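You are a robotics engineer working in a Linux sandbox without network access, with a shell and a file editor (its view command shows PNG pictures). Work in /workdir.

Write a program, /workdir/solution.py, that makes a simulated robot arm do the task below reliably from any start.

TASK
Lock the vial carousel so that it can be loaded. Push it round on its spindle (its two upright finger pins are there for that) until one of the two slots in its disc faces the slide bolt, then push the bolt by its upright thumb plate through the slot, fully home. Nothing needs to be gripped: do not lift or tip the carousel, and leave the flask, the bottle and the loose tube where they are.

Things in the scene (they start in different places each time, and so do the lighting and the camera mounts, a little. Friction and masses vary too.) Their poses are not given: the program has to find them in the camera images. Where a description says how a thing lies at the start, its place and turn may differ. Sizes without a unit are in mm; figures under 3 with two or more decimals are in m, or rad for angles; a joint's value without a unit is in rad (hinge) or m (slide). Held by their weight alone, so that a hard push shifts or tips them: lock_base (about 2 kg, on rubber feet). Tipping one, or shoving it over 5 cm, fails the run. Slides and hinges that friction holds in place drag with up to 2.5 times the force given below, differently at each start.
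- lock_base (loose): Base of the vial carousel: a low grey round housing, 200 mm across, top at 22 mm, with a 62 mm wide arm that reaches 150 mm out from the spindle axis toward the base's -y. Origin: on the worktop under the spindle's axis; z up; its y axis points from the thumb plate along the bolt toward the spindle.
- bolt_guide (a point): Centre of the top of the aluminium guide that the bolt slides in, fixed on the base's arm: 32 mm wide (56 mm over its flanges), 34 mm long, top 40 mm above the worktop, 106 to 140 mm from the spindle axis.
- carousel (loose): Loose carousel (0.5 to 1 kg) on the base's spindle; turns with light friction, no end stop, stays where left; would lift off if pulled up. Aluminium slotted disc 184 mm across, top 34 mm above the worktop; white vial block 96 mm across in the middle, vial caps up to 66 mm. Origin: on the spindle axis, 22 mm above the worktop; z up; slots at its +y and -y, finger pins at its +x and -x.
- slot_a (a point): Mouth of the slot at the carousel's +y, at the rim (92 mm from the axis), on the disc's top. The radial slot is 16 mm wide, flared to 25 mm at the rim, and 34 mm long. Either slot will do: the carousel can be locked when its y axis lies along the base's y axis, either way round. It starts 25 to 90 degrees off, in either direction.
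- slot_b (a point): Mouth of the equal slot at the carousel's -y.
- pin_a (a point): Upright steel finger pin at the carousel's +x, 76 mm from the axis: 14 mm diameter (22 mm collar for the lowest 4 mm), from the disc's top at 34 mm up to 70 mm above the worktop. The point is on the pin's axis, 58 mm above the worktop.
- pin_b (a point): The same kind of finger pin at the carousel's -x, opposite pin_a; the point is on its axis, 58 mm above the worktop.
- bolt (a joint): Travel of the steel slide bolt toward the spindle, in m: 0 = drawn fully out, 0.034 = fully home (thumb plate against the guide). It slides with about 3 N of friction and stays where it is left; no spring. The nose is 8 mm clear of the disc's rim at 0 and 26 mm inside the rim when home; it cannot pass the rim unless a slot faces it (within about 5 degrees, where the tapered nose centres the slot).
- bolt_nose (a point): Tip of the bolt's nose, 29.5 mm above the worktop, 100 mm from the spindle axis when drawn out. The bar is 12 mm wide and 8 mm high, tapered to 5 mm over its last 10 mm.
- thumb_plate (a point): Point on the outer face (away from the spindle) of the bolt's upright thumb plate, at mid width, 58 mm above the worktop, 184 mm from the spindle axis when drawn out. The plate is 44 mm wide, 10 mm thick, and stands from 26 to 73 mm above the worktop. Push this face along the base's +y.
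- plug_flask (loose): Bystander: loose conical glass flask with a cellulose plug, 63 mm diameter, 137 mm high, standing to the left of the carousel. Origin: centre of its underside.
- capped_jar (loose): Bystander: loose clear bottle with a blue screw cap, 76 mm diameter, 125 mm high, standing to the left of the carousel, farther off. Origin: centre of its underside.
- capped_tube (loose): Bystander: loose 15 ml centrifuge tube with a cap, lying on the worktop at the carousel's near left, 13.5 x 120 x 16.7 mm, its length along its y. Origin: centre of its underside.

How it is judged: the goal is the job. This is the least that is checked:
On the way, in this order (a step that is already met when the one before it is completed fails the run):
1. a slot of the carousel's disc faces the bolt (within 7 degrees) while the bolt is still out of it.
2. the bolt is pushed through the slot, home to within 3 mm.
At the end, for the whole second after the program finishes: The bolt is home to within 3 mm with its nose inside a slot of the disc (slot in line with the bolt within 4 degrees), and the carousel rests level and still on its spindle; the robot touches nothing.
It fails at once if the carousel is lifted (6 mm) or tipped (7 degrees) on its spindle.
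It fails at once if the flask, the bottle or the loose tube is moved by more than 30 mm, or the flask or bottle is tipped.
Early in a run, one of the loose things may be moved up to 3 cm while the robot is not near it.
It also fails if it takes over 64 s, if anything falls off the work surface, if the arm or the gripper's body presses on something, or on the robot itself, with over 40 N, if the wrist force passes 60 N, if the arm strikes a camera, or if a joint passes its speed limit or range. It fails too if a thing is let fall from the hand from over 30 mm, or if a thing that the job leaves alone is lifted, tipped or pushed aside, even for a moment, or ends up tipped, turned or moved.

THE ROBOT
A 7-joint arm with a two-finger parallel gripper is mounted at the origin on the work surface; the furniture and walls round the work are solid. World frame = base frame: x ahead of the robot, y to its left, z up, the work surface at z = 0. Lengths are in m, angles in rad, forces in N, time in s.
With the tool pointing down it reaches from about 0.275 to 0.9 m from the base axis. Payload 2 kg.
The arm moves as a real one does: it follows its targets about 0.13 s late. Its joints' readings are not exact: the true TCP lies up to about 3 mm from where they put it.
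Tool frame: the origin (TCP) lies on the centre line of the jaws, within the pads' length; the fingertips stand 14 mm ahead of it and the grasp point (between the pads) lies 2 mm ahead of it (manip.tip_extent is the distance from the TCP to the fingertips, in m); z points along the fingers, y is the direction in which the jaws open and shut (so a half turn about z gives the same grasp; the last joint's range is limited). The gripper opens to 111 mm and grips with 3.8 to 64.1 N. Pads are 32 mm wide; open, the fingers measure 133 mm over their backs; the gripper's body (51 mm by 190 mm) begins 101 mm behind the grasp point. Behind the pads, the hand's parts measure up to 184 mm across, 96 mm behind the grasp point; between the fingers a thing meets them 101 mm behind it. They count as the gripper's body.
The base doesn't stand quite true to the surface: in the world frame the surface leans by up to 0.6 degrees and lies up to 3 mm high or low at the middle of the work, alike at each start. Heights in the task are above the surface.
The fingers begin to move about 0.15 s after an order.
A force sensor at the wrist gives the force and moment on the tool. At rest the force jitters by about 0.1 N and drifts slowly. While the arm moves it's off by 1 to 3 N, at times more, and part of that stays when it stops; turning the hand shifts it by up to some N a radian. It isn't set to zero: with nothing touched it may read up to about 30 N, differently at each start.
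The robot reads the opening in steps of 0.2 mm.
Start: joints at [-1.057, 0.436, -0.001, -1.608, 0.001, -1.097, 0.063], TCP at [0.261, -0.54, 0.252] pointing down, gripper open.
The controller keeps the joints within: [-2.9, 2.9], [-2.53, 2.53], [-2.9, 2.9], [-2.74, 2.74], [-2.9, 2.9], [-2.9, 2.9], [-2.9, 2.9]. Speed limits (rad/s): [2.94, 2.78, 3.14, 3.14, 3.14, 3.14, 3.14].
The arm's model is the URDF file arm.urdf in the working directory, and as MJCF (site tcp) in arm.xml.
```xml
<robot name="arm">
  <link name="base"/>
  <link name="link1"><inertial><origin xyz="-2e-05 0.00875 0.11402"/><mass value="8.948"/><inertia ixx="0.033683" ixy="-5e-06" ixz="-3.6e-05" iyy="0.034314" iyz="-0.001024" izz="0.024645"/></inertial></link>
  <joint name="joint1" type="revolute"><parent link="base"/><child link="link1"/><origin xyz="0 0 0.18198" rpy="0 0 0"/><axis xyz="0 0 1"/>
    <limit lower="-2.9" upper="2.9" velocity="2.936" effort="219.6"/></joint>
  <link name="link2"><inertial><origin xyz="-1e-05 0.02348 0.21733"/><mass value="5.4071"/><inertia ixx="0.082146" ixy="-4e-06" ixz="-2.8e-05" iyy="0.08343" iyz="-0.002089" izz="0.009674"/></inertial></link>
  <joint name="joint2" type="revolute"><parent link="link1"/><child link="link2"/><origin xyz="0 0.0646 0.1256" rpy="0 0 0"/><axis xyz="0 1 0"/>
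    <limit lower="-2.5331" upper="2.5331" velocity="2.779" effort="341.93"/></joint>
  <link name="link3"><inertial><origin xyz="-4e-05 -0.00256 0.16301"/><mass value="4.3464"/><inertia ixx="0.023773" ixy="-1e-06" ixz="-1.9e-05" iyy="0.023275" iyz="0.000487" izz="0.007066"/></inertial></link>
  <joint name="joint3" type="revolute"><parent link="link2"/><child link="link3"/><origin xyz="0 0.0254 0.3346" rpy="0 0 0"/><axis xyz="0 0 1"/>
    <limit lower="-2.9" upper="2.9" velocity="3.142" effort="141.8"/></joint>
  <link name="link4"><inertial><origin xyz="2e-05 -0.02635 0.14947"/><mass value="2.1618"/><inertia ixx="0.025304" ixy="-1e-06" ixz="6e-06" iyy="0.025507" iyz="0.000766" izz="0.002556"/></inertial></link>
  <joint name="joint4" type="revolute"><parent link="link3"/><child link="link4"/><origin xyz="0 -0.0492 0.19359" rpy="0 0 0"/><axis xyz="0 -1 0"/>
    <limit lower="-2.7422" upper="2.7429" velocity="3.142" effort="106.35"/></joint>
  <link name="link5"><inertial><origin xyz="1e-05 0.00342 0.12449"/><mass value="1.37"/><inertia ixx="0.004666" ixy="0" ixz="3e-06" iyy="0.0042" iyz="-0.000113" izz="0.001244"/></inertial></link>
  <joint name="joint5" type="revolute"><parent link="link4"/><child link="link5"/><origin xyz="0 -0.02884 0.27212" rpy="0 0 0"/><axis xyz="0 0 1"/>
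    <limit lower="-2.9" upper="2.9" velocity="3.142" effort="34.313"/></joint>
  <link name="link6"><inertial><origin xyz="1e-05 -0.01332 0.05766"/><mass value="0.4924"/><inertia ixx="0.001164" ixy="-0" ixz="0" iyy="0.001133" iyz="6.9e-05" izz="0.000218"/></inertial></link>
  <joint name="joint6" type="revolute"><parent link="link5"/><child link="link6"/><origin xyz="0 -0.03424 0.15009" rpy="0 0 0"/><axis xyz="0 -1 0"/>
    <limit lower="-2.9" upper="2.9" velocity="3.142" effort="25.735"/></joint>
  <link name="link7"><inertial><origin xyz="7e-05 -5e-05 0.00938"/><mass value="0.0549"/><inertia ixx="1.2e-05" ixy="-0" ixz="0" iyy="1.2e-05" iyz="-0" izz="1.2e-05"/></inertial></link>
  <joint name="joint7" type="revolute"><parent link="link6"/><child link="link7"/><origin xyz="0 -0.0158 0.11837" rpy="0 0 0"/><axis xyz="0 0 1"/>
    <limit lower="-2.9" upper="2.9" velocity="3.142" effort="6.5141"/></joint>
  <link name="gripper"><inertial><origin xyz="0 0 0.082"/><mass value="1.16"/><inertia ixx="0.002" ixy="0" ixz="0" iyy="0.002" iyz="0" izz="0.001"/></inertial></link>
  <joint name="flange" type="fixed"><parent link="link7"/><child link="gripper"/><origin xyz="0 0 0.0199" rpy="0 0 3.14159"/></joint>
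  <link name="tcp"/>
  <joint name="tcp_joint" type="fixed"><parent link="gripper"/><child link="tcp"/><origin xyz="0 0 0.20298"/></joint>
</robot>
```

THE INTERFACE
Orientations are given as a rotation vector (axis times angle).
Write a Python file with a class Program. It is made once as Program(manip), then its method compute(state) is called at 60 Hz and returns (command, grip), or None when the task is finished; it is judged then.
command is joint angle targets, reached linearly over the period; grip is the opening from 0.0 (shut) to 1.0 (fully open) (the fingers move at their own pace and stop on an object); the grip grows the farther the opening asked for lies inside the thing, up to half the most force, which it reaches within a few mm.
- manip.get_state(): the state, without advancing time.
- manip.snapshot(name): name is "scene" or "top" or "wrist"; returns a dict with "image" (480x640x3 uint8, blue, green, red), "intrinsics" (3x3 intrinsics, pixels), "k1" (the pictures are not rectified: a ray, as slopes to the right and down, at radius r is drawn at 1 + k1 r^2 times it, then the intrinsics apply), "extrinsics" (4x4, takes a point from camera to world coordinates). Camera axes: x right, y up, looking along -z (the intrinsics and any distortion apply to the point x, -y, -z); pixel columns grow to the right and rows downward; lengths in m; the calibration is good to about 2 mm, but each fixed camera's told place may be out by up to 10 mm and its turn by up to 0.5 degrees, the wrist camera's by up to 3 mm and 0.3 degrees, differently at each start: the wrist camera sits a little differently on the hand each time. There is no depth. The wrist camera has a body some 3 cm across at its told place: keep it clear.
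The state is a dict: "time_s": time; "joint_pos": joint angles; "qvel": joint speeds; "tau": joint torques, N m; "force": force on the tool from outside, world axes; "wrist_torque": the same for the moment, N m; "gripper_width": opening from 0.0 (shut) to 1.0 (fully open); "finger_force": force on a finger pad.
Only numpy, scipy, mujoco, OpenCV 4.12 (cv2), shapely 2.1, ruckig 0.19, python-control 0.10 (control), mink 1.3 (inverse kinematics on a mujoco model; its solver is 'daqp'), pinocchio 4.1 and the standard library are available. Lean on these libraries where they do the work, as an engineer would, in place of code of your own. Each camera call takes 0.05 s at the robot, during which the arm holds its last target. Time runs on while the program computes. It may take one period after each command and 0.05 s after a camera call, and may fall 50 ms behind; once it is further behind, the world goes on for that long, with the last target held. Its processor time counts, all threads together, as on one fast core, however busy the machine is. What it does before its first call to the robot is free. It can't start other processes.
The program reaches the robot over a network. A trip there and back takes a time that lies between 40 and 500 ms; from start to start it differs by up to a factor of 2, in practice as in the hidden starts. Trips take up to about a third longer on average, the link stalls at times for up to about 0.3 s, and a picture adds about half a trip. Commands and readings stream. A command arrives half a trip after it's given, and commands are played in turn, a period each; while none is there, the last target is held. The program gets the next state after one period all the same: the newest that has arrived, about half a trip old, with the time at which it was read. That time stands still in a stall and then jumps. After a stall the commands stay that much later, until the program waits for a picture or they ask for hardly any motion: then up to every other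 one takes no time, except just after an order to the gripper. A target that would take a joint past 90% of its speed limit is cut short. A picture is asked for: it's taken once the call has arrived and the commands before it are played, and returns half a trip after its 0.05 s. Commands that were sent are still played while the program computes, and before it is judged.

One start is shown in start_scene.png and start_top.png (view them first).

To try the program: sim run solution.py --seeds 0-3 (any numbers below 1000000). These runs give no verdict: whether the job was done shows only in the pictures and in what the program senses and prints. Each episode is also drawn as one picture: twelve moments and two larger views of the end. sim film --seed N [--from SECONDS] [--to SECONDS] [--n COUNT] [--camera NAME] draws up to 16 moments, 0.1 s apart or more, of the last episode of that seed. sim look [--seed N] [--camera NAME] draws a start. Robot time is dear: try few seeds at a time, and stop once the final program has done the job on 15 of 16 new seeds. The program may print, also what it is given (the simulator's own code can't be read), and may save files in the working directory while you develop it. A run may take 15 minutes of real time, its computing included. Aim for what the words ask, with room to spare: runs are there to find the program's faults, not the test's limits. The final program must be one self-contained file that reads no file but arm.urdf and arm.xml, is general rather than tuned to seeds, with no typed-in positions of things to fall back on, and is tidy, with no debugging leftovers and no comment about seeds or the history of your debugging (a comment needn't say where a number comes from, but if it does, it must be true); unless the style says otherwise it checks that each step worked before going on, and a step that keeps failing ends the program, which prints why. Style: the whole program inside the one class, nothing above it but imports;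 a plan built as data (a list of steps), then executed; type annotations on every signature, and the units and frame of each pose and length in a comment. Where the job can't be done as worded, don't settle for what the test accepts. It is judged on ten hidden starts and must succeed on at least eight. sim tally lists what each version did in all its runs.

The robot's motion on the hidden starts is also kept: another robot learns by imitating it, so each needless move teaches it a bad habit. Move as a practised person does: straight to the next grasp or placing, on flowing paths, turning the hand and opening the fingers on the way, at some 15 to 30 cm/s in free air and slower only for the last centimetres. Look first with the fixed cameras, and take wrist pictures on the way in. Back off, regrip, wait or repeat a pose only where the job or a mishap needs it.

View /workdir/start_scene.png

View /workdir/start_top.png

```bash
cd /workdir; ls -la; cat arm.xml; sim --help; sim run --help; sim look --help; sim film --help; nproc; python --version
```

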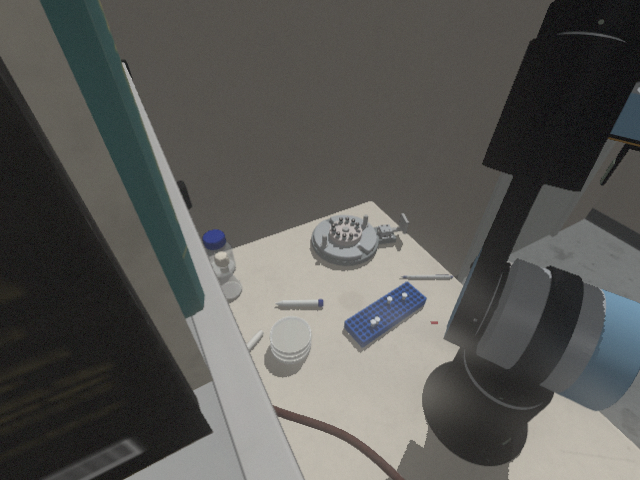

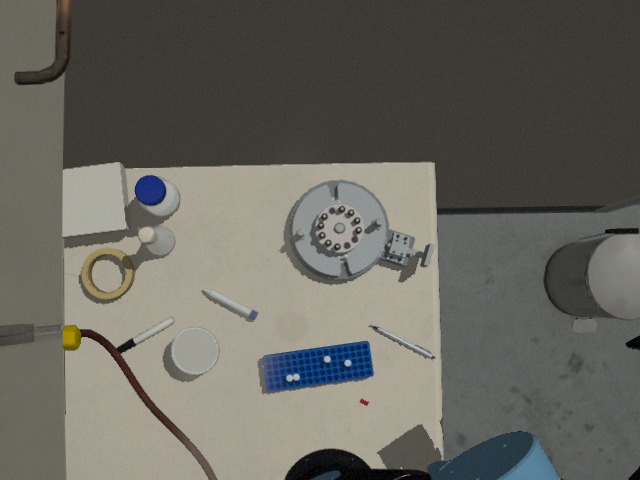

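```text
total 928
drwxr-xr-x  3 agent agent   4096 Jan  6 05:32 .
drwxr-xr-x 23 root  root    4096 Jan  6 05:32 ..
-rw-r--r--  1 agent agent   3482 Jan  1  1970 arm.urdf
-rw-r--r--  1 agent agent   2414 Jan  1  1970 arm.xml
drwxr-xr-x  2 agent agent   4096 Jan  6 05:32 pics
-rw-r--r--  1 agent agent 473087 Jan  1  1970 start_scene.png
-rw-r--r--  1 agent agent 450584 Jan  1  1970 start_top.png
<mujoco model="arm">
  <compiler angle="radian" eulerseq="XYZ"/>
  <worldbody>
    <body name="link1" pos="0 0 0.18198" euler="0 0 0">
      <joint name="joint1" axis="0 0 1" range="-2.9 2.9" armature="11"/>
      <inertial pos="-2e-05 0.00875 0.11402" mass="8.948" fullinertia="0.033683 0.034314 0.024645 -5e-06 -3.6e-05 -0.001024"/>
      <body name="link2" pos="0 0.0646 0.1256" euler="0 0 0">
        <joint name="joint2" axis="0 1 0" range="-2.5331 2.5331" armature="19.1"/>
        <inertial pos="-1e-05 0.02348 0.21733" mass="5.4071" fullinertia="0.082146 0.08343 0.009674 -4e-06 -2.8e-05 -0.002089"/>
        <body name="link3" pos="0 0.0254 0.3346" euler="0 0 0">
          <joint name="joint3" axis="0 0 1" range="-2.9 2.9" armature="3.89"/>
          <inertial pos="-4e-05 -0.00256 0.16301" mass="4.3464" fullinertia="0.023773 0.023275 0.007066 -1e-06 -1.9e-05 0.000487"/>
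          <body name="link4" pos="0 -0.0492 0.19359" euler="0 0 0">
            <joint name="joint4" axis="0 -1 0" range="-2.7422 2.7429" armature="2.25"/>
            <inertial pos="2e-05 -0.02635 0.14947" mass="2.1618" fullinertia="0.025304 0.025507 0.002556 -1e-06 6e-06 0.000766"/>
            <body name="link5" pos="0 -0.02884 0.27212" euler="0 0 0">
              <joint name="joint5" axis="0 0 1" range="-2.9 2.9" armature="0.246"/>
              <inertial pos="1e-05 0.00342 0.12449" mass="1.37" fullinertia="0.004666 0.0042 0.001244 0 3e-06 -0.000113"/>
              <body name="link6" pos="0 -0.03424 0.15009" euler="0 0 0">
                <joint name="joint6" axis="0 -1 0" range="-2.9 2.9" armature="0.24"/>
                <inertial pos="1e-05 -0.01332 0.05766" mass="0.4924" fullinertia="0.001164 0.001133 0.000218 -0 0 6.9e-05"/>
                <body name="link7" pos="0 -0.0158 0.11837" euler="0 0 0">
                  <joint name="joint7" axis="0 0 1" range="-2.9 2.9" armature="0.0138"/>
                  <inertial pos="7e-05 -5e-05 0.00938" mass="0.0549" fullinertia="1.2e-05 1.2e-05 1.2e-05 -0 0 -0"/>
                  <body name="gripper" pos="0 0 0.0199" euler="0 0 3.14159">
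                    <inertial pos="0 0 0.082" mass="1.16" diaginertia="0.002 0.002 0.001"/>
                    <site name="tcp" pos="0 0 0.20298"/>
                  </body>
                </body>
              </body>
            </body>
          </body>
        </body>
      </body>
    </body>
  </worldbody>
</mujoco>usage: sim [-h] {run,look,film,tally} ...

positional arguments:
  {run,look,film,tally}

options:
  -h, --help            show this help message and exit
usage: sim run [-h] [--seeds SEEDS] [--film] program

positional arguments:
  program

options:
  -h, --help     show this help message and exit
  --seeds SEEDS
  --film
usage: sim look [-h] [--seed SEED] [--camera CAMERA]

options:
  -h, --help       show this help message and exit
  --seed SEED
  --camera CAMERA
usage: sim film [-h] [--seed SEED] [--from START] [--to STOP] [--n N]
                [--camera CAMERA]

options:
  -h, --help       show this help message and exit
  --seed SEED
  --from START
  --to STOP
  --n N
  --camera CAMERA
4
Python 3.13.15
```

```bash
cd /workdir; for s in 0 1 2 3 4 5; do sim look --seed $s --camera top; done; sim look --seed 0 --camera wrist; sim look --seed 0; ls pics; sim tally
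```

```text
picture: /workdir/pics/look_1.png
picture: /workdir/pics/look_2.png
picture: /workdir/pics/look_3.png
picture: /workdir/pics/look_4.png
picture: /workdir/pics/look_5.png
picture: /workdir/pics/look_6.png
picture: /workdir/pics/look_7.png
picture: /workdir/pics/look_8.png
look_1.png
look_2.png
look_3.png
look_4.png
look_5.png
look_6.png
look_7.png
look_8.png
no runs yet
```

```bash
cd /workdir; python -c "
import cv2,numpy as np
im=[cv2.imread(f'pics/look_{i}.png') for i in range(1,9)]
print([i.shape for i in im])
cv2.imwrite('m.png',np.vstack([np.hstack(im[0:3]),np.hstack(im[3:6])]))
"
```

View /workdir/m.png

View /workdir/pics/look_7.png

```text
[(480, 640, 3), (480, 640, 3), (480, 640, 3), (480, 640, 3), (480, 640, 3), (480, 640, 3), (480, 640, 3), (480, 640, 3)]
```

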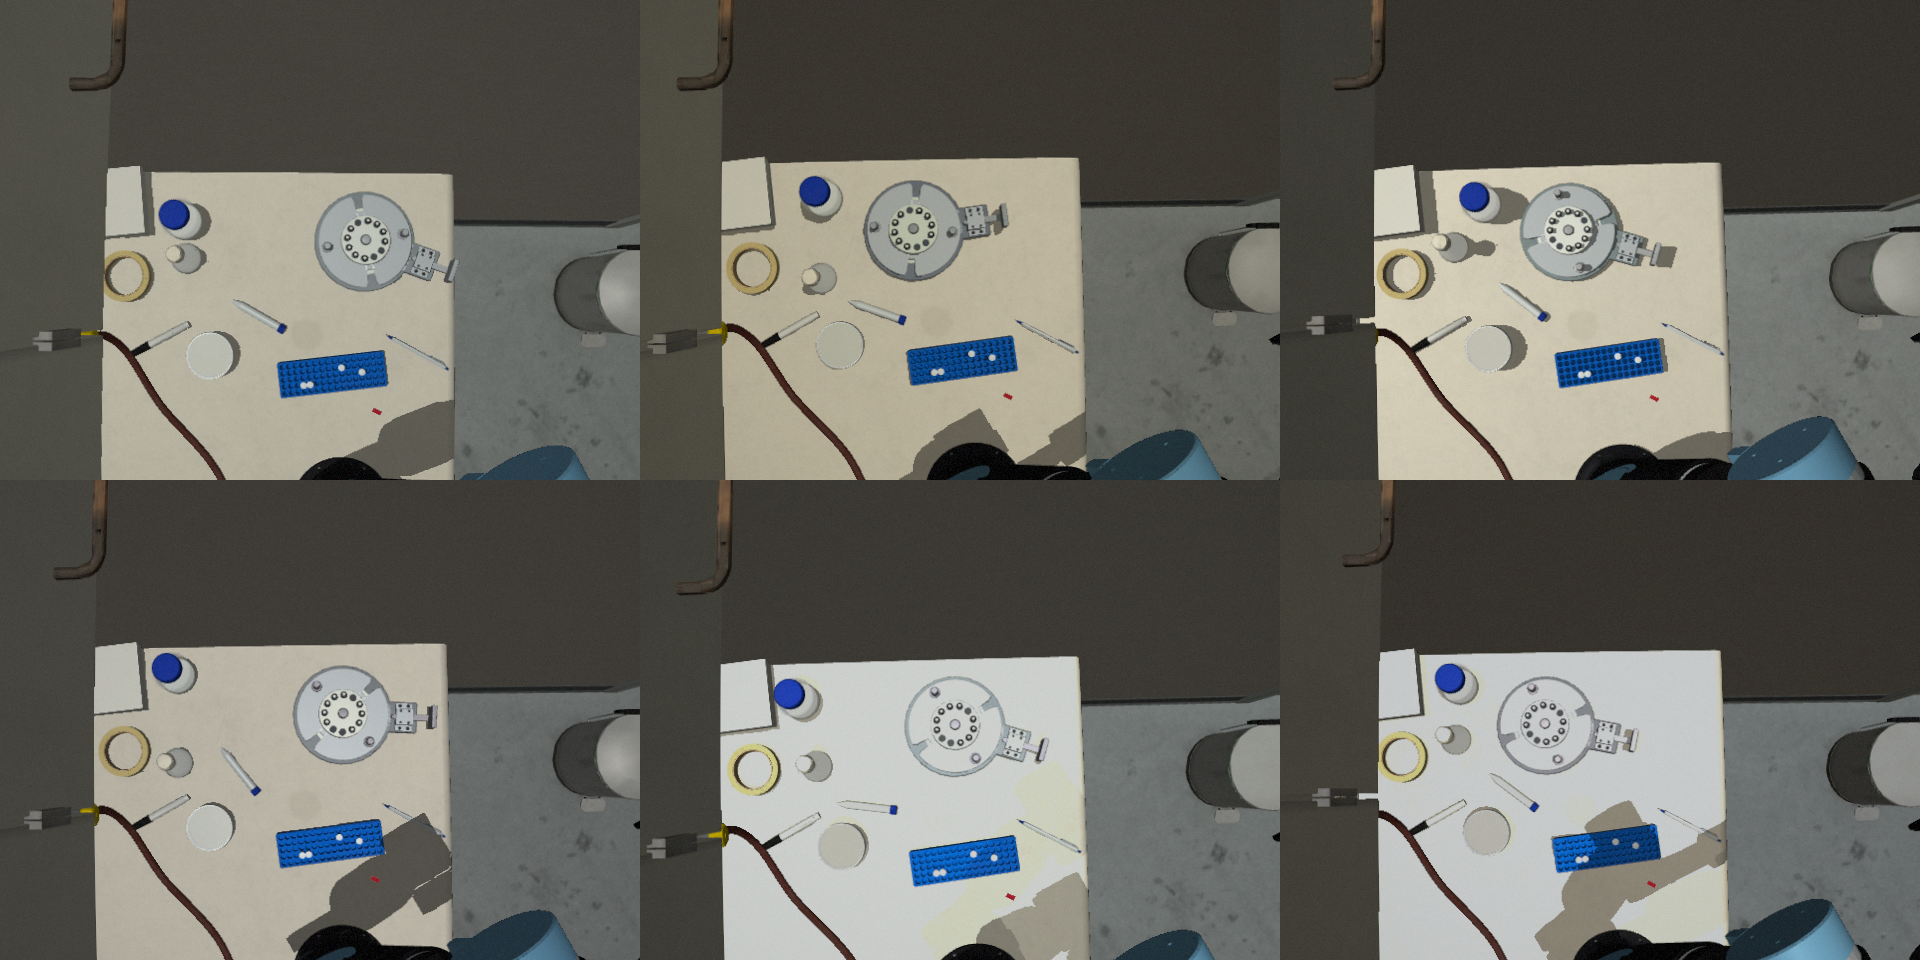

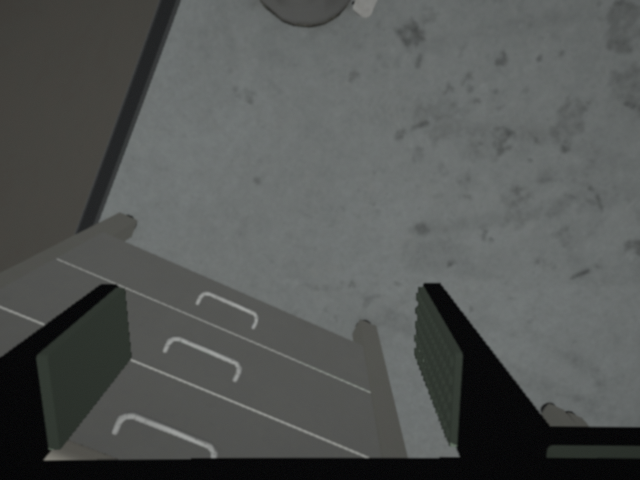

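```bash
cd /workdir; mkdir -p dev data; cat > dev/probe0.py <<'E'
import numpy as np, pickle, time
class Program:
    def __init__(s, manip):
        s.m=manip; s.n=0
        print([a for a in dir(manip) if not a.startswith('_')], manip.tip_extent)
    def compute(s, st):
        if s.n==0:
            print(st)
            out={}
            for c in ('top','scene','wrist'):
                out[c]=s.m.snapshot(c); print(c, s.m.get_state()['time_s'], {k:v for k,v in out[c].items() if k!='image'})
            out['st']=st
            pickle.dump(out,open('data/p0.pkl','wb'))
        s.n+=1
        print(s.n, st['time_s'])
        if s.n>8: return None
        return st['joint_pos'],1.0
E
sim run dev/probe0.py --seeds 0
```

```text
seed 0: ran (2.48 s)
  peaks (forces smoothed over 0.04 s; joint_speed as a share of its limit): {'wrist_N': 0.03, 'joint_speed': 0.0}
  printed:
    ['Unreachable', 'get_state', 'snapshot', 'tip_extent'] 0.014
    {'time_s': 0.0, 'joint_pos': array([-1.05660573e+00,  4.36297710e-01, -1.13078135e-03, -1.60900237e+00,
            7.18772395e-04, -1.09711933e+00,  6.30032826e-02]), 'qvel': array([-0.00230903, -0.00090519, -0.00200266,  0.00022063,  0.00093885,
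            0.00347771,  0.00039347]), 'tau': array([ 1.14056536e-01, -4.49319679e+01, -1.99495427e+00,  1.38849134e+01,
           -7.01416439e-01, -9.54820968e-03,  2.69239080e-02]), 'force': array([  5.11873066,   9.82051315, -16.44823071]), 'wrist_torque': array([ 0.30429557, -0.02236132,  0.07894302]), 'finger_force': 0.0, 'gripper_width': 0.9997301672962764}
    top 0.2333 {'intrinsics': array([[685.45718231,   0.        , 310.94547181],
           [  0.        , 685.45718231, 252.78063685],
           [  0.        ,   0.        ,   1.        ]]), 'k1': -0.11369600503926983, 'extrinsics': array([[-1.55451987e-04,  9.97590450e-01, -6.93777295e-02,
             4.14831094e-01],
           [-9.99996166e-01,  3.67414194e-05,  2.76896176e-03,
             6.68077852e-02],
           [ 2.76483885e-03,  6.93778939e-02,  9.97586620e-01,
             1.37637404e+00],
           [ 0.00000000e+00,  0.00000000e+00,  0.00000000e+00,
             1.00000000e+00]])}
    scene 0.55 {'intrinsics': array([[345.30817047,   0.        , 323.69880943],
           [  0.        , 345.30817047, 237.91271688],
           [  0.        ,   0.        ,   1.        ]]), 'k1': -0.006974076606223121, 'extrinsics': array([[-0.55142164,  0.58239241, -0.59728826, -0.07319133],
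           [-0.83401277, -0.4010746 ,  0.37889558,  0.37433216],
           [-0.01889124,  0.70707726,  0.70688392,  0.70445716],
           [ 0.        ,  0.        ,  0.        ,  1.        ]])}
    wrist 0.85 {'intrinsics': array([[535.5145231 ,   0.        , 324.27338069],
           [  0.        , 535.5145231 , 247.14020947],
           [  0.        ,   0.        ,   1.        ]]), 'k1': 0.029105639779989468, 'extrinsics': array([[-9.00659335e-01,  4.20964918e-01,  1.07709330e-01,
             2.75584626e-01],
           [-4.34525745e-01, -8.72338008e-01, -2.24084306e-01,
            -6.19018857e-01],
           [-3.72688882e-04, -2.48626099e-01,  9.68599465e-01,
             4.34684457e-01],
           [ 0.00000000e+00,  0.00000000e+00,  0.00000000e+00,
             1.00000000e+00]])}
    1 0.0
    2 0.8667
    3 0.8833
    4 0.9
    5 0.9333
    6 0.95
    7 0.95
    8 0.9667
    9 0.9833
seed 0 drawn, picture: /workdir/pics/film_1_0.png
1 run
```

```bash
cd /workdir; python -c "
import cv2,numpy as np,pickle,mujoco
c=[(365,241),(273,230),(288,231),(342,234),(315,246),(265,244)]
o=[]
for i,(x,y) in enumerate(c):
    im=cv2.imread(f'pics/look_{i+1}.png')[y-62:y+62,x-58:x+102]
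    o.append(cv2.resize(im,None,fx=4,fy=4,interpolation=cv2.INTER_CUBIC))
cv2.imwrite('m.png',np.vstack([np.hstack(o[0:3]),np.hstack(o[3:6])]))
d=pickle.load(open('data/p0.pkl','rb'))
m=mujoco.MjModel.from_xml_path('arm.xml');D=mujoco.MjData(m);D.qpos[:]=d['st']['joint_pos'];mujoco.mj_kinematics(m,D)
T=np.eye(4);T[:3,:3]=D.site_xmat[0].reshape(3,3);T[:3,3]=D.site_xpos[0]
np.set_printoptions(precision=4,suppress=True)
print(T);print(np.linalg.inv(T)@d['wrist']['extrinsics'])
"
```

View /workdir/m.png

```text
[[ 0.4348 -0.9005 -0.0003  0.2608]
 [-0.9005 -0.4348  0.0008 -0.5399]
 [-0.0008 -0.0001 -1.      0.2522]
 [ 0.      0.      0.      1.    ]]
[[-0.0003  0.9688  0.2478  0.0775]
 [ 1.      0.0002  0.0003  0.021 ]
 [ 0.0003  0.2478 -0.9688 -0.1826]
 [ 0.      0.      0.      1.    ]]
```

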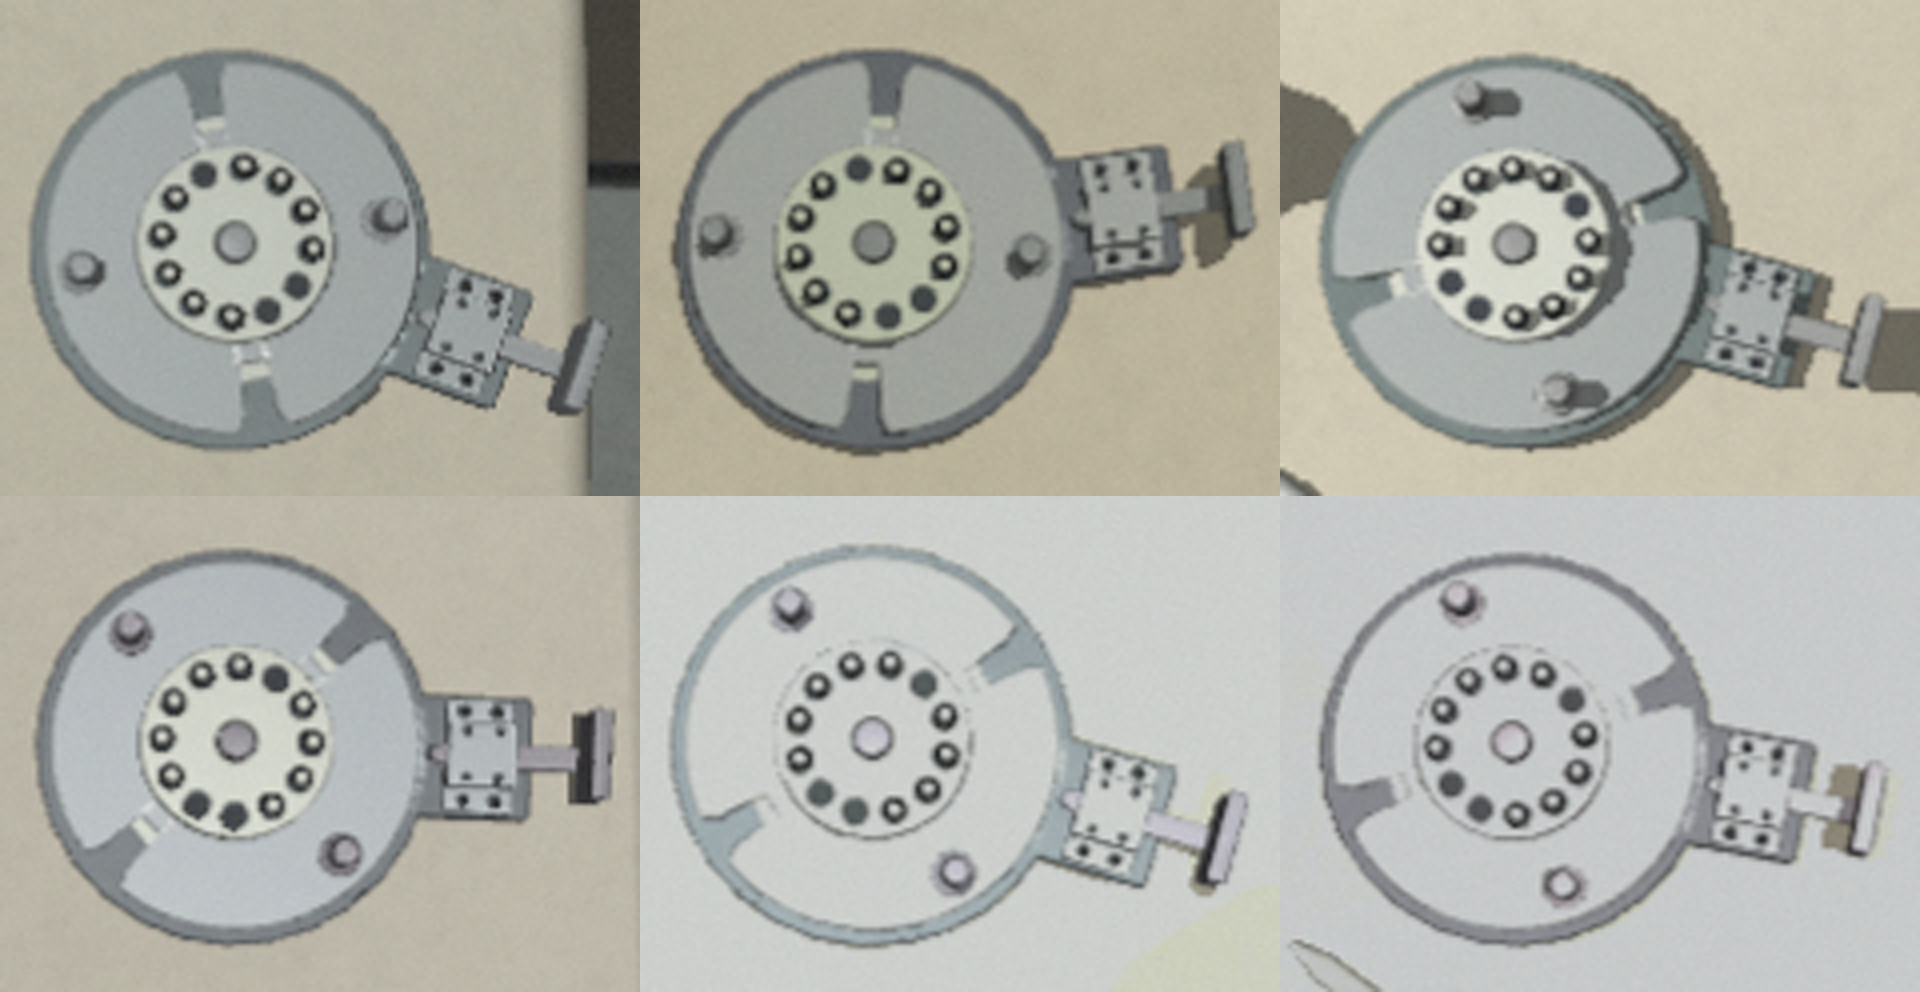

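```bash
cd /workdir; cat > dev/probe1.py <<'E'
import numpy as np, pickle, mujoco, mink, cv2
from scipy.spatial.transform import Rotation as R
class Program:
    def __init__(s, manip):
        s.m=manip; s.model=mujoco.MjModel.from_xml_path('arm.xml'); s.cfg=mink.Configuration(s.model)
        s.task=mink.FrameTask('tcp','site',1.0,0.5); s.post=mink.PostureTask(s.model,[0,0,.05,0,0,0,0]); s.post.set_target(np.zeros(7))
        s.g=None; s.log=[]; s.pics=[]; s.grip=1.0
    def ik(s,p):
        M=R.from_euler('z',p[3]).as_matrix()@np.diag([1,-1,-1.])
        s.task.set_target(mink.SE3.from_rotation_and_translation(mink.SO3.from_matrix(M),p[:3]))
        for i in range(2): s.cfg.integrate_inplace(mink.solve_ik(s.cfg,[s.task,s.post],1.0,'daqp',1e-8,limits=[]),1.0)
        return s.cfg.q.copy()
    def move(s,p,T):
        a=s.p.copy(); n=int(T*60)
        for i in range(1,n+1):
            u=i/n; s.p=a+(np.array(p)-a)*(10*u**3-15*u**4+6*u**5); yield s.ik(s.p),s.grip
    def snap(s,c):
        d=s.m.snapshot(c); d['name']=c; d['st']=s.m.get_state(); d['p']=s.p.copy(); s.pics.append(d); return d
    def back(s,d,u,v,z):
        K=d['intrinsics'];E=d['extrinsics']
        x,y=cv2.undistortPoints(np.array([[[u,v]]],float),K,np.array([d['k1'],0,0,0]))[0,0]
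        r=E[:3,:3]@[x,-y,-1]; return E[:3,3]+r*(z-E[2,3])/r[2]
    def run(s):
        s.cfg.update(s.st['joint_pos']); T=s.cfg.get_transform_frame_to_world('tcp','site').as_matrix()
        s.p=np.r_[T[:3,3],np.arctan2(T[1,0],T[0,0])]
        d=s.snap('top'); c=s.back(d,365,241,.034); pin=s.back(d,404,234,.07); g=s.back(d,424,262,.04); print(c,pin,g)
        by=np.arctan2(*(c-g)[1::-1]); yaw=by-np.pi/2
        def at(yaw,z,r=.076): return [c[0]-r*np.cos(yaw),c[1]-r*np.sin(yaw),z,yaw]
        s.grip=0.3
        yield from s.move(at(yaw,.2),3); s.snap('wrist'); s.snap('wrist')
        yield from s.move(at(yaw,.10),1); s.snap('wrist')
        s.grip=0.0
        yield from s.move(at(1.3,.18),1.6); s.snap('wrist')
        yield from s.move([c[0]-.17*np.cos(by),c[1]-.17*np.sin(by),.105,yaw],1.6); s.snap('wrist'); s.snap('scene'); s.snap('top')
        pickle.dump((s.pics,s.log),open('data/p1.pkl','wb'))
    def compute(s, st):
        s.st=st
        if s.g is None: s.g=s.run()
        o=next(s.g,None); s.log.append((st,o,s.p.copy())); return o
E
sim run dev/probe1.py --seeds 0; python -c "
import pickle,cv2,numpy as np
p,l=pickle.load(open('data/p1.pkl','rb'))
im=[d['image'] for d in p[2:]]
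cv2.imwrite('m.png',np.vstack([np.hstack(im[0:3]),np.hstack(im[3:6])]))
for d in p: print(d['name'],d['st']['time_s'],d['p'],d['extrinsics'][:3,3],d['st']['joint_pos'].round(2))
"
```

View /workdir/m.png

```text
seed 0: ran (11.14 s)
  peaks (forces smoothed over 0.04 s; joint_speed as a share of its limit): {'wrist_N': 0.79, 'joint_speed': 0.68}
  printed:
    [ 0.53142369 -0.04326592  0.034     ] [ 0.54181797 -0.11539956  0.07      ] [ 0.48966891 -0.15843313  0.04      ]
seed 0 drawn, picture: /workdir/pics/film_2_0.png
1 run
top 0.2333 [ 0.26075899 -0.5399058   0.25216336 -1.1209595 ] [0.41483109 0.06680779 1.37637404] [-1.06  0.44 -0.   -1.61  0.   -1.1   0.06]
wrist 3.575 [ 0.45997468 -0.01736152  0.2        -0.3478182 ] [ 0.52509651 -0.0646851   0.38265201] [ 0.04  0.27  0.   -2.02 -0.   -0.86  0.39]
wrist 3.875 [ 0.45997468 -0.01736152  0.2        -0.3478182 ] [ 0.5255588  -0.06401126  0.38276718] [ 0.04  0.27  0.   -2.02 -0.   -0.86  0.39]
wrist 5.225 [ 0.45997468 -0.01736152  0.1        -0.3478182 ] [ 0.5254795  -0.06339039  0.28319364] [ 0.05  0.43 -0.   -2.11 -0.   -0.61  0.39]
wrist 7.15 [ 0.51109378 -0.11649635  0.18        1.3       ] [ 0.55241907 -0.04722565  0.3618941 ] [-0.15  0.39 -0.   -1.89 -0.   -0.86 -1.45]
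wrist 9.1083 [ 0.47347962 -0.20308609  0.105      -0.3478182 ] [ 0.54011121 -0.24873944  0.2886611 ] [-0.33  0.49 -0.   -1.97 -0.   -0.68  0.01]
scene 9.4167 [ 0.47347962 -0.20308609  0.105      -0.3478182 ] [-0.07319133  0.37433216  0.70445716] [-0.33  0.49 -0.   -1.97 -0.   -0.68  0.02]
top 9.7583 [ 0.47347962 -0.20308609  0.105      -0.3478182 ] [0.41483109 0.06680779 1.37637404] [-0.33  0.49 -0.   -1.97 -0.   -0.68  0.02]
```

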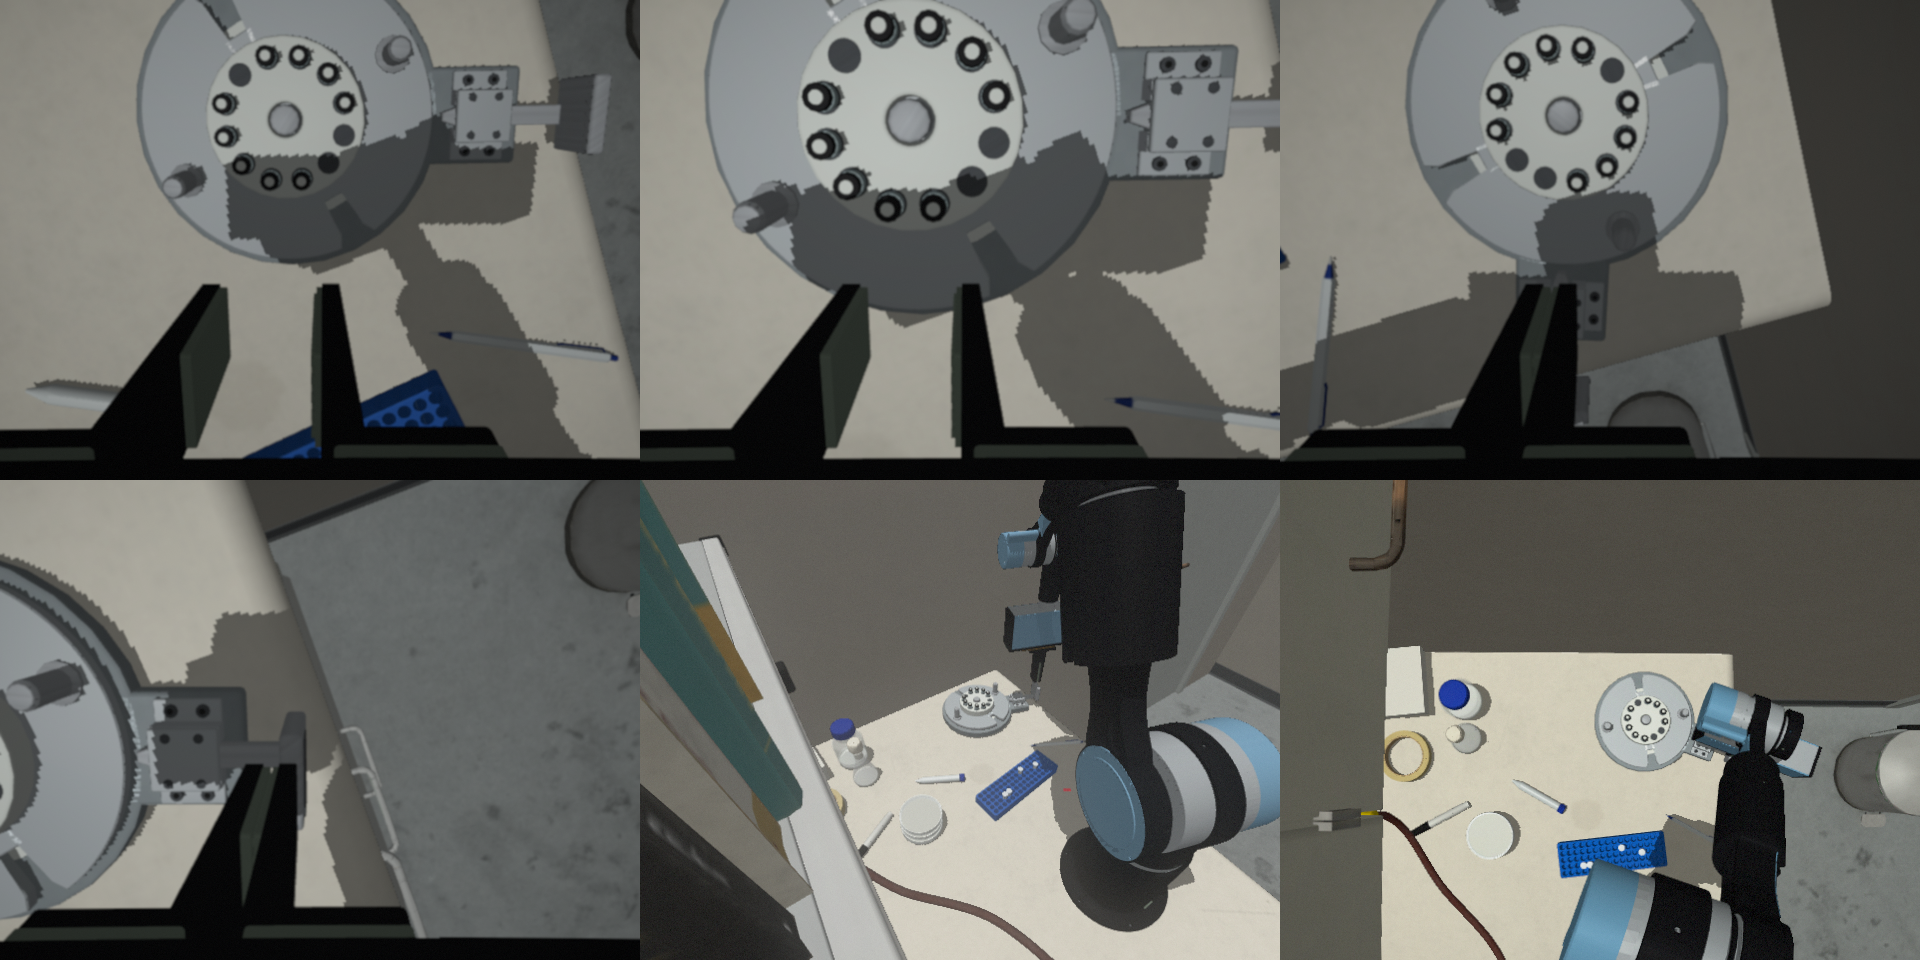

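```bash
cd /workdir; cat > dev/a1.py <<'E'
import pickle,cv2,numpy as np,mujoco
np.set_printoptions(precision=4,suppress=True,linewidth=170)
p,l=pickle.load(open('data/p1.pkl','rb'))
m=mujoco.MjModel.from_xml_path('arm.xml');D=mujoco.MjData(m)
def fk(q):
    D.qpos[:]=q;mujoco.mj_kinematics(m,D);T=np.eye(4);T[:3,:3]=D.site_xmat[0].reshape(3,3);T[:3,3]=D.site_xpos[0];return T
for d in p:
    if d['name']=='wrist':
        X=np.linalg.inv(fk(d['st']['joint_pos']))@d['extrinsics']; print(X[:3,3],X[:3,0],X[:3,2],fk(d['st']['joint_pos'])[:3,3]-d['p'][:3])
for i,(st,o,pp) in enumerate(l):
    if i%10==0: print(i,round(st['time_s'],3),pp,fk(st['joint_pos'])[:3,3],st['force'].round(1),round(st['gripper_width'],4),st['finger_force'])
cv2.imwrite('m.png',np.hstack([cv2.resize(p[3]['image'][0:330,140:640],None,fx=2,fy=2,interpolation=cv2.INTER_CUBIC),cv2.resize(p[5]['image'][100:430,0:400],None,fx=2,fy=2,interpolation=cv2.INTER_CUBIC)]))
E
python dev/a1.py
```

View /workdir/m.png

```text
[ 0.0774  0.0217 -0.1825] [-0.0009  1.      0.0002] [ 0.2481  0.0004 -0.9687] [-0.0002 -0.0005  0.0001]
[ 0.0775  0.0213 -0.1827] [-0.0009  1.      0.0003] [ 0.2477  0.0005 -0.9688] [-0.     -0.0001  0.0001]
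[ 0.0772  0.021  -0.1836] [ 0.      1.     -0.0009] [ 0.2509 -0.0008 -0.968 ] [-0.0002 -0.     -0.0003]
[ 0.0776  0.0216 -0.1821] [-0.0114  0.9999 -0.0003] [ 0.2477  0.0026 -0.9688] [-0.0003  0.0004 -0.0002]
[ 0.0779  0.0201 -0.183 ] [0.0096 1.     0.0003] [ 0.2481 -0.0021 -0.9687] [ 0.0003 -0.0004  0.0006]
0 0.0 [ 0.2608 -0.5399  0.2522 -1.121 ] [ 0.2608 -0.5399  0.2522] [  5.1   9.8 -16.4] 0.9997 0.0
10 0.4 [ 0.2612 -0.5388  0.2521 -1.1194] [ 0.2608 -0.5399  0.2522] [  5.1   9.9 -16.4] 0.9997 0.0
20 0.558 [ 0.2634 -0.533   0.2515 -1.1107] [ 0.2607 -0.5398  0.2522] [  4.9   9.9 -16.5] 0.9997 0.0
30 0.717 [ 0.2685 -0.5196  0.2501 -1.091 ] [ 0.2607 -0.539   0.2521] [  4.9   9.6 -16.5] 0.7383 0.0
40 0.892 [ 0.277  -0.4973  0.2479 -1.058 ] [ 0.2624 -0.5335  0.2512] [  4.8   9.5 -17.1] 0.3418 0.0
50 1.058 [ 0.289  -0.4658  0.2448 -1.0114] [ 0.2668 -0.5235  0.2504] [  4.7   9.7 -16.5] 0.3008 0.0
60 1.25 [ 0.3042 -0.4259  0.2408 -0.9523] [ 0.2759 -0.4994  0.2479] [  4.6   9.4 -16.4] 0.3008 0.0
70 1.408 [ 0.3221 -0.379   0.2361 -0.8829] [ 0.2871 -0.4705  0.2454] [  4.6  10.3 -17. ] 0.3008 0.0
80 1.558 [ 0.3418 -0.3273  0.2309 -0.8064] [ 0.3002 -0.4361  0.2421] [  4.   10.1 -16.2] 0.3008 0.0
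90 1.733 [ 0.3624 -0.2732  0.2255 -0.7263] [ 0.3183 -0.3885  0.2375] [  5.6  10.3 -16.6] 0.3008 0.0
100 1.883 [ 0.383  -0.2194  0.2202 -0.6467] [ 0.3357 -0.3429  0.2332] [  5.2   9.5 -16.9] 0.3008 0.0
110 2.067 [ 0.4024 -0.1684  0.2151 -0.5713] [ 0.3583 -0.2839  0.2275] [  4.9   9.2 -17. ] 0.3008 0.0
120 2.225 [ 0.4198 -0.1228  0.2105 -0.5038] [ 0.3779 -0.2324  0.2224] [  4.1   9.6 -16.1] 0.3008 0.0
130 2.4 [ 0.4344 -0.0844  0.2067 -0.447 ] [ 0.3987 -0.1778  0.2171] [  4.8   9.9 -17.7] 0.3008 0.0
140 2.567 [ 0.4457 -0.0547  0.2037 -0.4031] [ 0.4167 -0.1307  0.2133] [  4.8   9.8 -16. ] 0.3008 0.0
150 2.742 [ 0.4535 -0.0343  0.2017 -0.3728] [ 0.4312 -0.0885  0.2084] [  5.   11.2 -17.8] 0.3008 0.0
160 2.917 [ 0.458  -0.0226  0.2005 -0.3555] [ 0.4435 -0.056   0.205 ] [  5.5  10.3 -16.8] 0.3008 0.0
170 3.075 [ 0.4597 -0.018   0.2001 -0.3487] [ 0.4514 -0.0356  0.2028] [  4.8  10.8 -16.2] 0.3008 0.0
180 3.225 [ 0.46   -0.0174  0.2    -0.3478] [ 0.4566 -0.0244  0.2011] [  4.6   9.5 -16.2] 0.3008 0.0
190 4.058 [ 0.46   -0.0174  0.1954 -0.3478] [ 0.46   -0.0173  0.2   ] [  4.3   9.9 -16.5] 0.3008 0.0
200 4.225 [ 0.46   -0.0174  0.1765 -0.3478] [ 0.4601 -0.0172  0.2   ] [  4.3   9.7 -16.4] 0.3008 0.0
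210 4.392 [ 0.46   -0.0174  0.1469 -0.3478] [ 0.4617 -0.0171  0.1959] [  4.2  10.1 -15.9] 0.3008 0.0
220 4.558 [ 0.46   -0.0174  0.1186 -0.3478] [ 0.4609 -0.0171  0.1766] [  4.9  10.6 -16.7] 0.3008 0.0
230 4.7 [ 0.46   -0.0174  0.1027 -0.3478] [ 0.4603 -0.0172  0.1519] [  4.2   9.1 -16.3] 0.3008 0.0
240 4.883 [ 0.46   -0.0174  0.1    -0.3478] [ 0.4597 -0.0172  0.1206] [  4.9   9.3 -16.5] 0.3008 0.0
250 5.392 [ 0.4606 -0.0186  0.101  -0.3271] [ 0.4603 -0.0174  0.1003] [  4.4   9.9 -16.5] 0.3008 0.0
260 5.558 [ 0.4637 -0.0246  0.1059 -0.227 ] [ 0.4602 -0.0174  0.1003] [  4.6   9.8 -16.4] 0.3008 0.0
270 5.692 [ 0.4699 -0.0367  0.1156 -0.027 ] [ 0.4601 -0.0176  0.1004] [  4.5   9.9 -16.4] 0.0701 0.0
280 5.892 [ 0.4786 -0.0536  0.1292  0.254 ] [ 0.4627 -0.0235  0.1051] [  4.4   9.2 -16.2] 0.0034 0.0
290 6.067 [ 0.4885 -0.0727  0.1447  0.5724] [ 0.4692 -0.0358  0.1151] [  4.2  10.7 -16.3] 0.0034 0.0
300 6.233 [ 0.4979 -0.0909  0.1593  0.8745] [ 0.4781 -0.0526  0.1287] [  3.2   9.1 -16.4] 0.0034 0.0
310 6.375 [ 0.5052 -0.1051  0.1708  1.1108] [ 0.4866 -0.0689  0.1419] [  4.6   9.1 -16.8] 0.0034 0.0
320 6.542 [ 0.5096 -0.1135  0.1776  1.251 ] [ 0.4962 -0.0876  0.1568] [  3.4   8.1 -16.4] 0.0034 0.0
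330 6.725 [ 0.511  -0.1164  0.1799  1.2978] [ 0.5046 -0.104   0.1698] [  4.9   8.6 -15.9] 0.0034 0.0
340 7.233 [ 0.511  -0.1166  0.1799  1.2978] [ 0.5108 -0.1161  0.1799] [  4.4   9.2 -16.6] 0.0034 0.0
350 7.408 [ 0.51   -0.1191  0.1778  1.251 ] [ 0.511  -0.1162  0.18  ] [  4.3   9.  -16.5] 0.0034 0.0
360 7.567 [ 0.5068 -0.1264  0.1714  1.1108] [ 0.511  -0.1166  0.1801] [  4.6   9.2 -16.7] 0.0034 0.0
370 7.742 [ 0.5014 -0.1389  0.1606  0.8745] [ 0.5107 -0.1197  0.1786] [  4.3   9.5 -16.3] 0.0034 0.0
380 7.908 [ 0.4945 -0.1547  0.1469  0.5724] [ 0.5075 -0.127   0.1723] [  4.3  10.4 -15.5] 0.0034 0.0
390 8.058 [ 0.4872 -0.1715  0.1324  0.254 ] [ 0.5027 -0.1381  0.1626] [  4.4   9.7 -16.9] 0.0034 0.0
400 8.233 [ 0.4808 -0.1862  0.1196 -0.027 ] [ 0.4955 -0.1547  0.1483] [  4.1   9.2 -15.8] 0.0034 0.0
410 8.408 [ 0.4762 -0.1967  0.1105 -0.227 ] [ 0.4881 -0.1716  0.1337] [  4.3   9.2 -16.1] 0.0034 0.0
420 8.567 [ 0.474  -0.202   0.1059 -0.3271] [ 0.482  -0.1853  0.1218] [  5.    9.1 -17.4] 0.0034 0.0
430 8.717 [ 0.4735 -0.2031  0.105  -0.3478] [ 0.4775 -0.1954  0.113 ] [  4.6   9.2 -15.8] 0.0034 0.0
```

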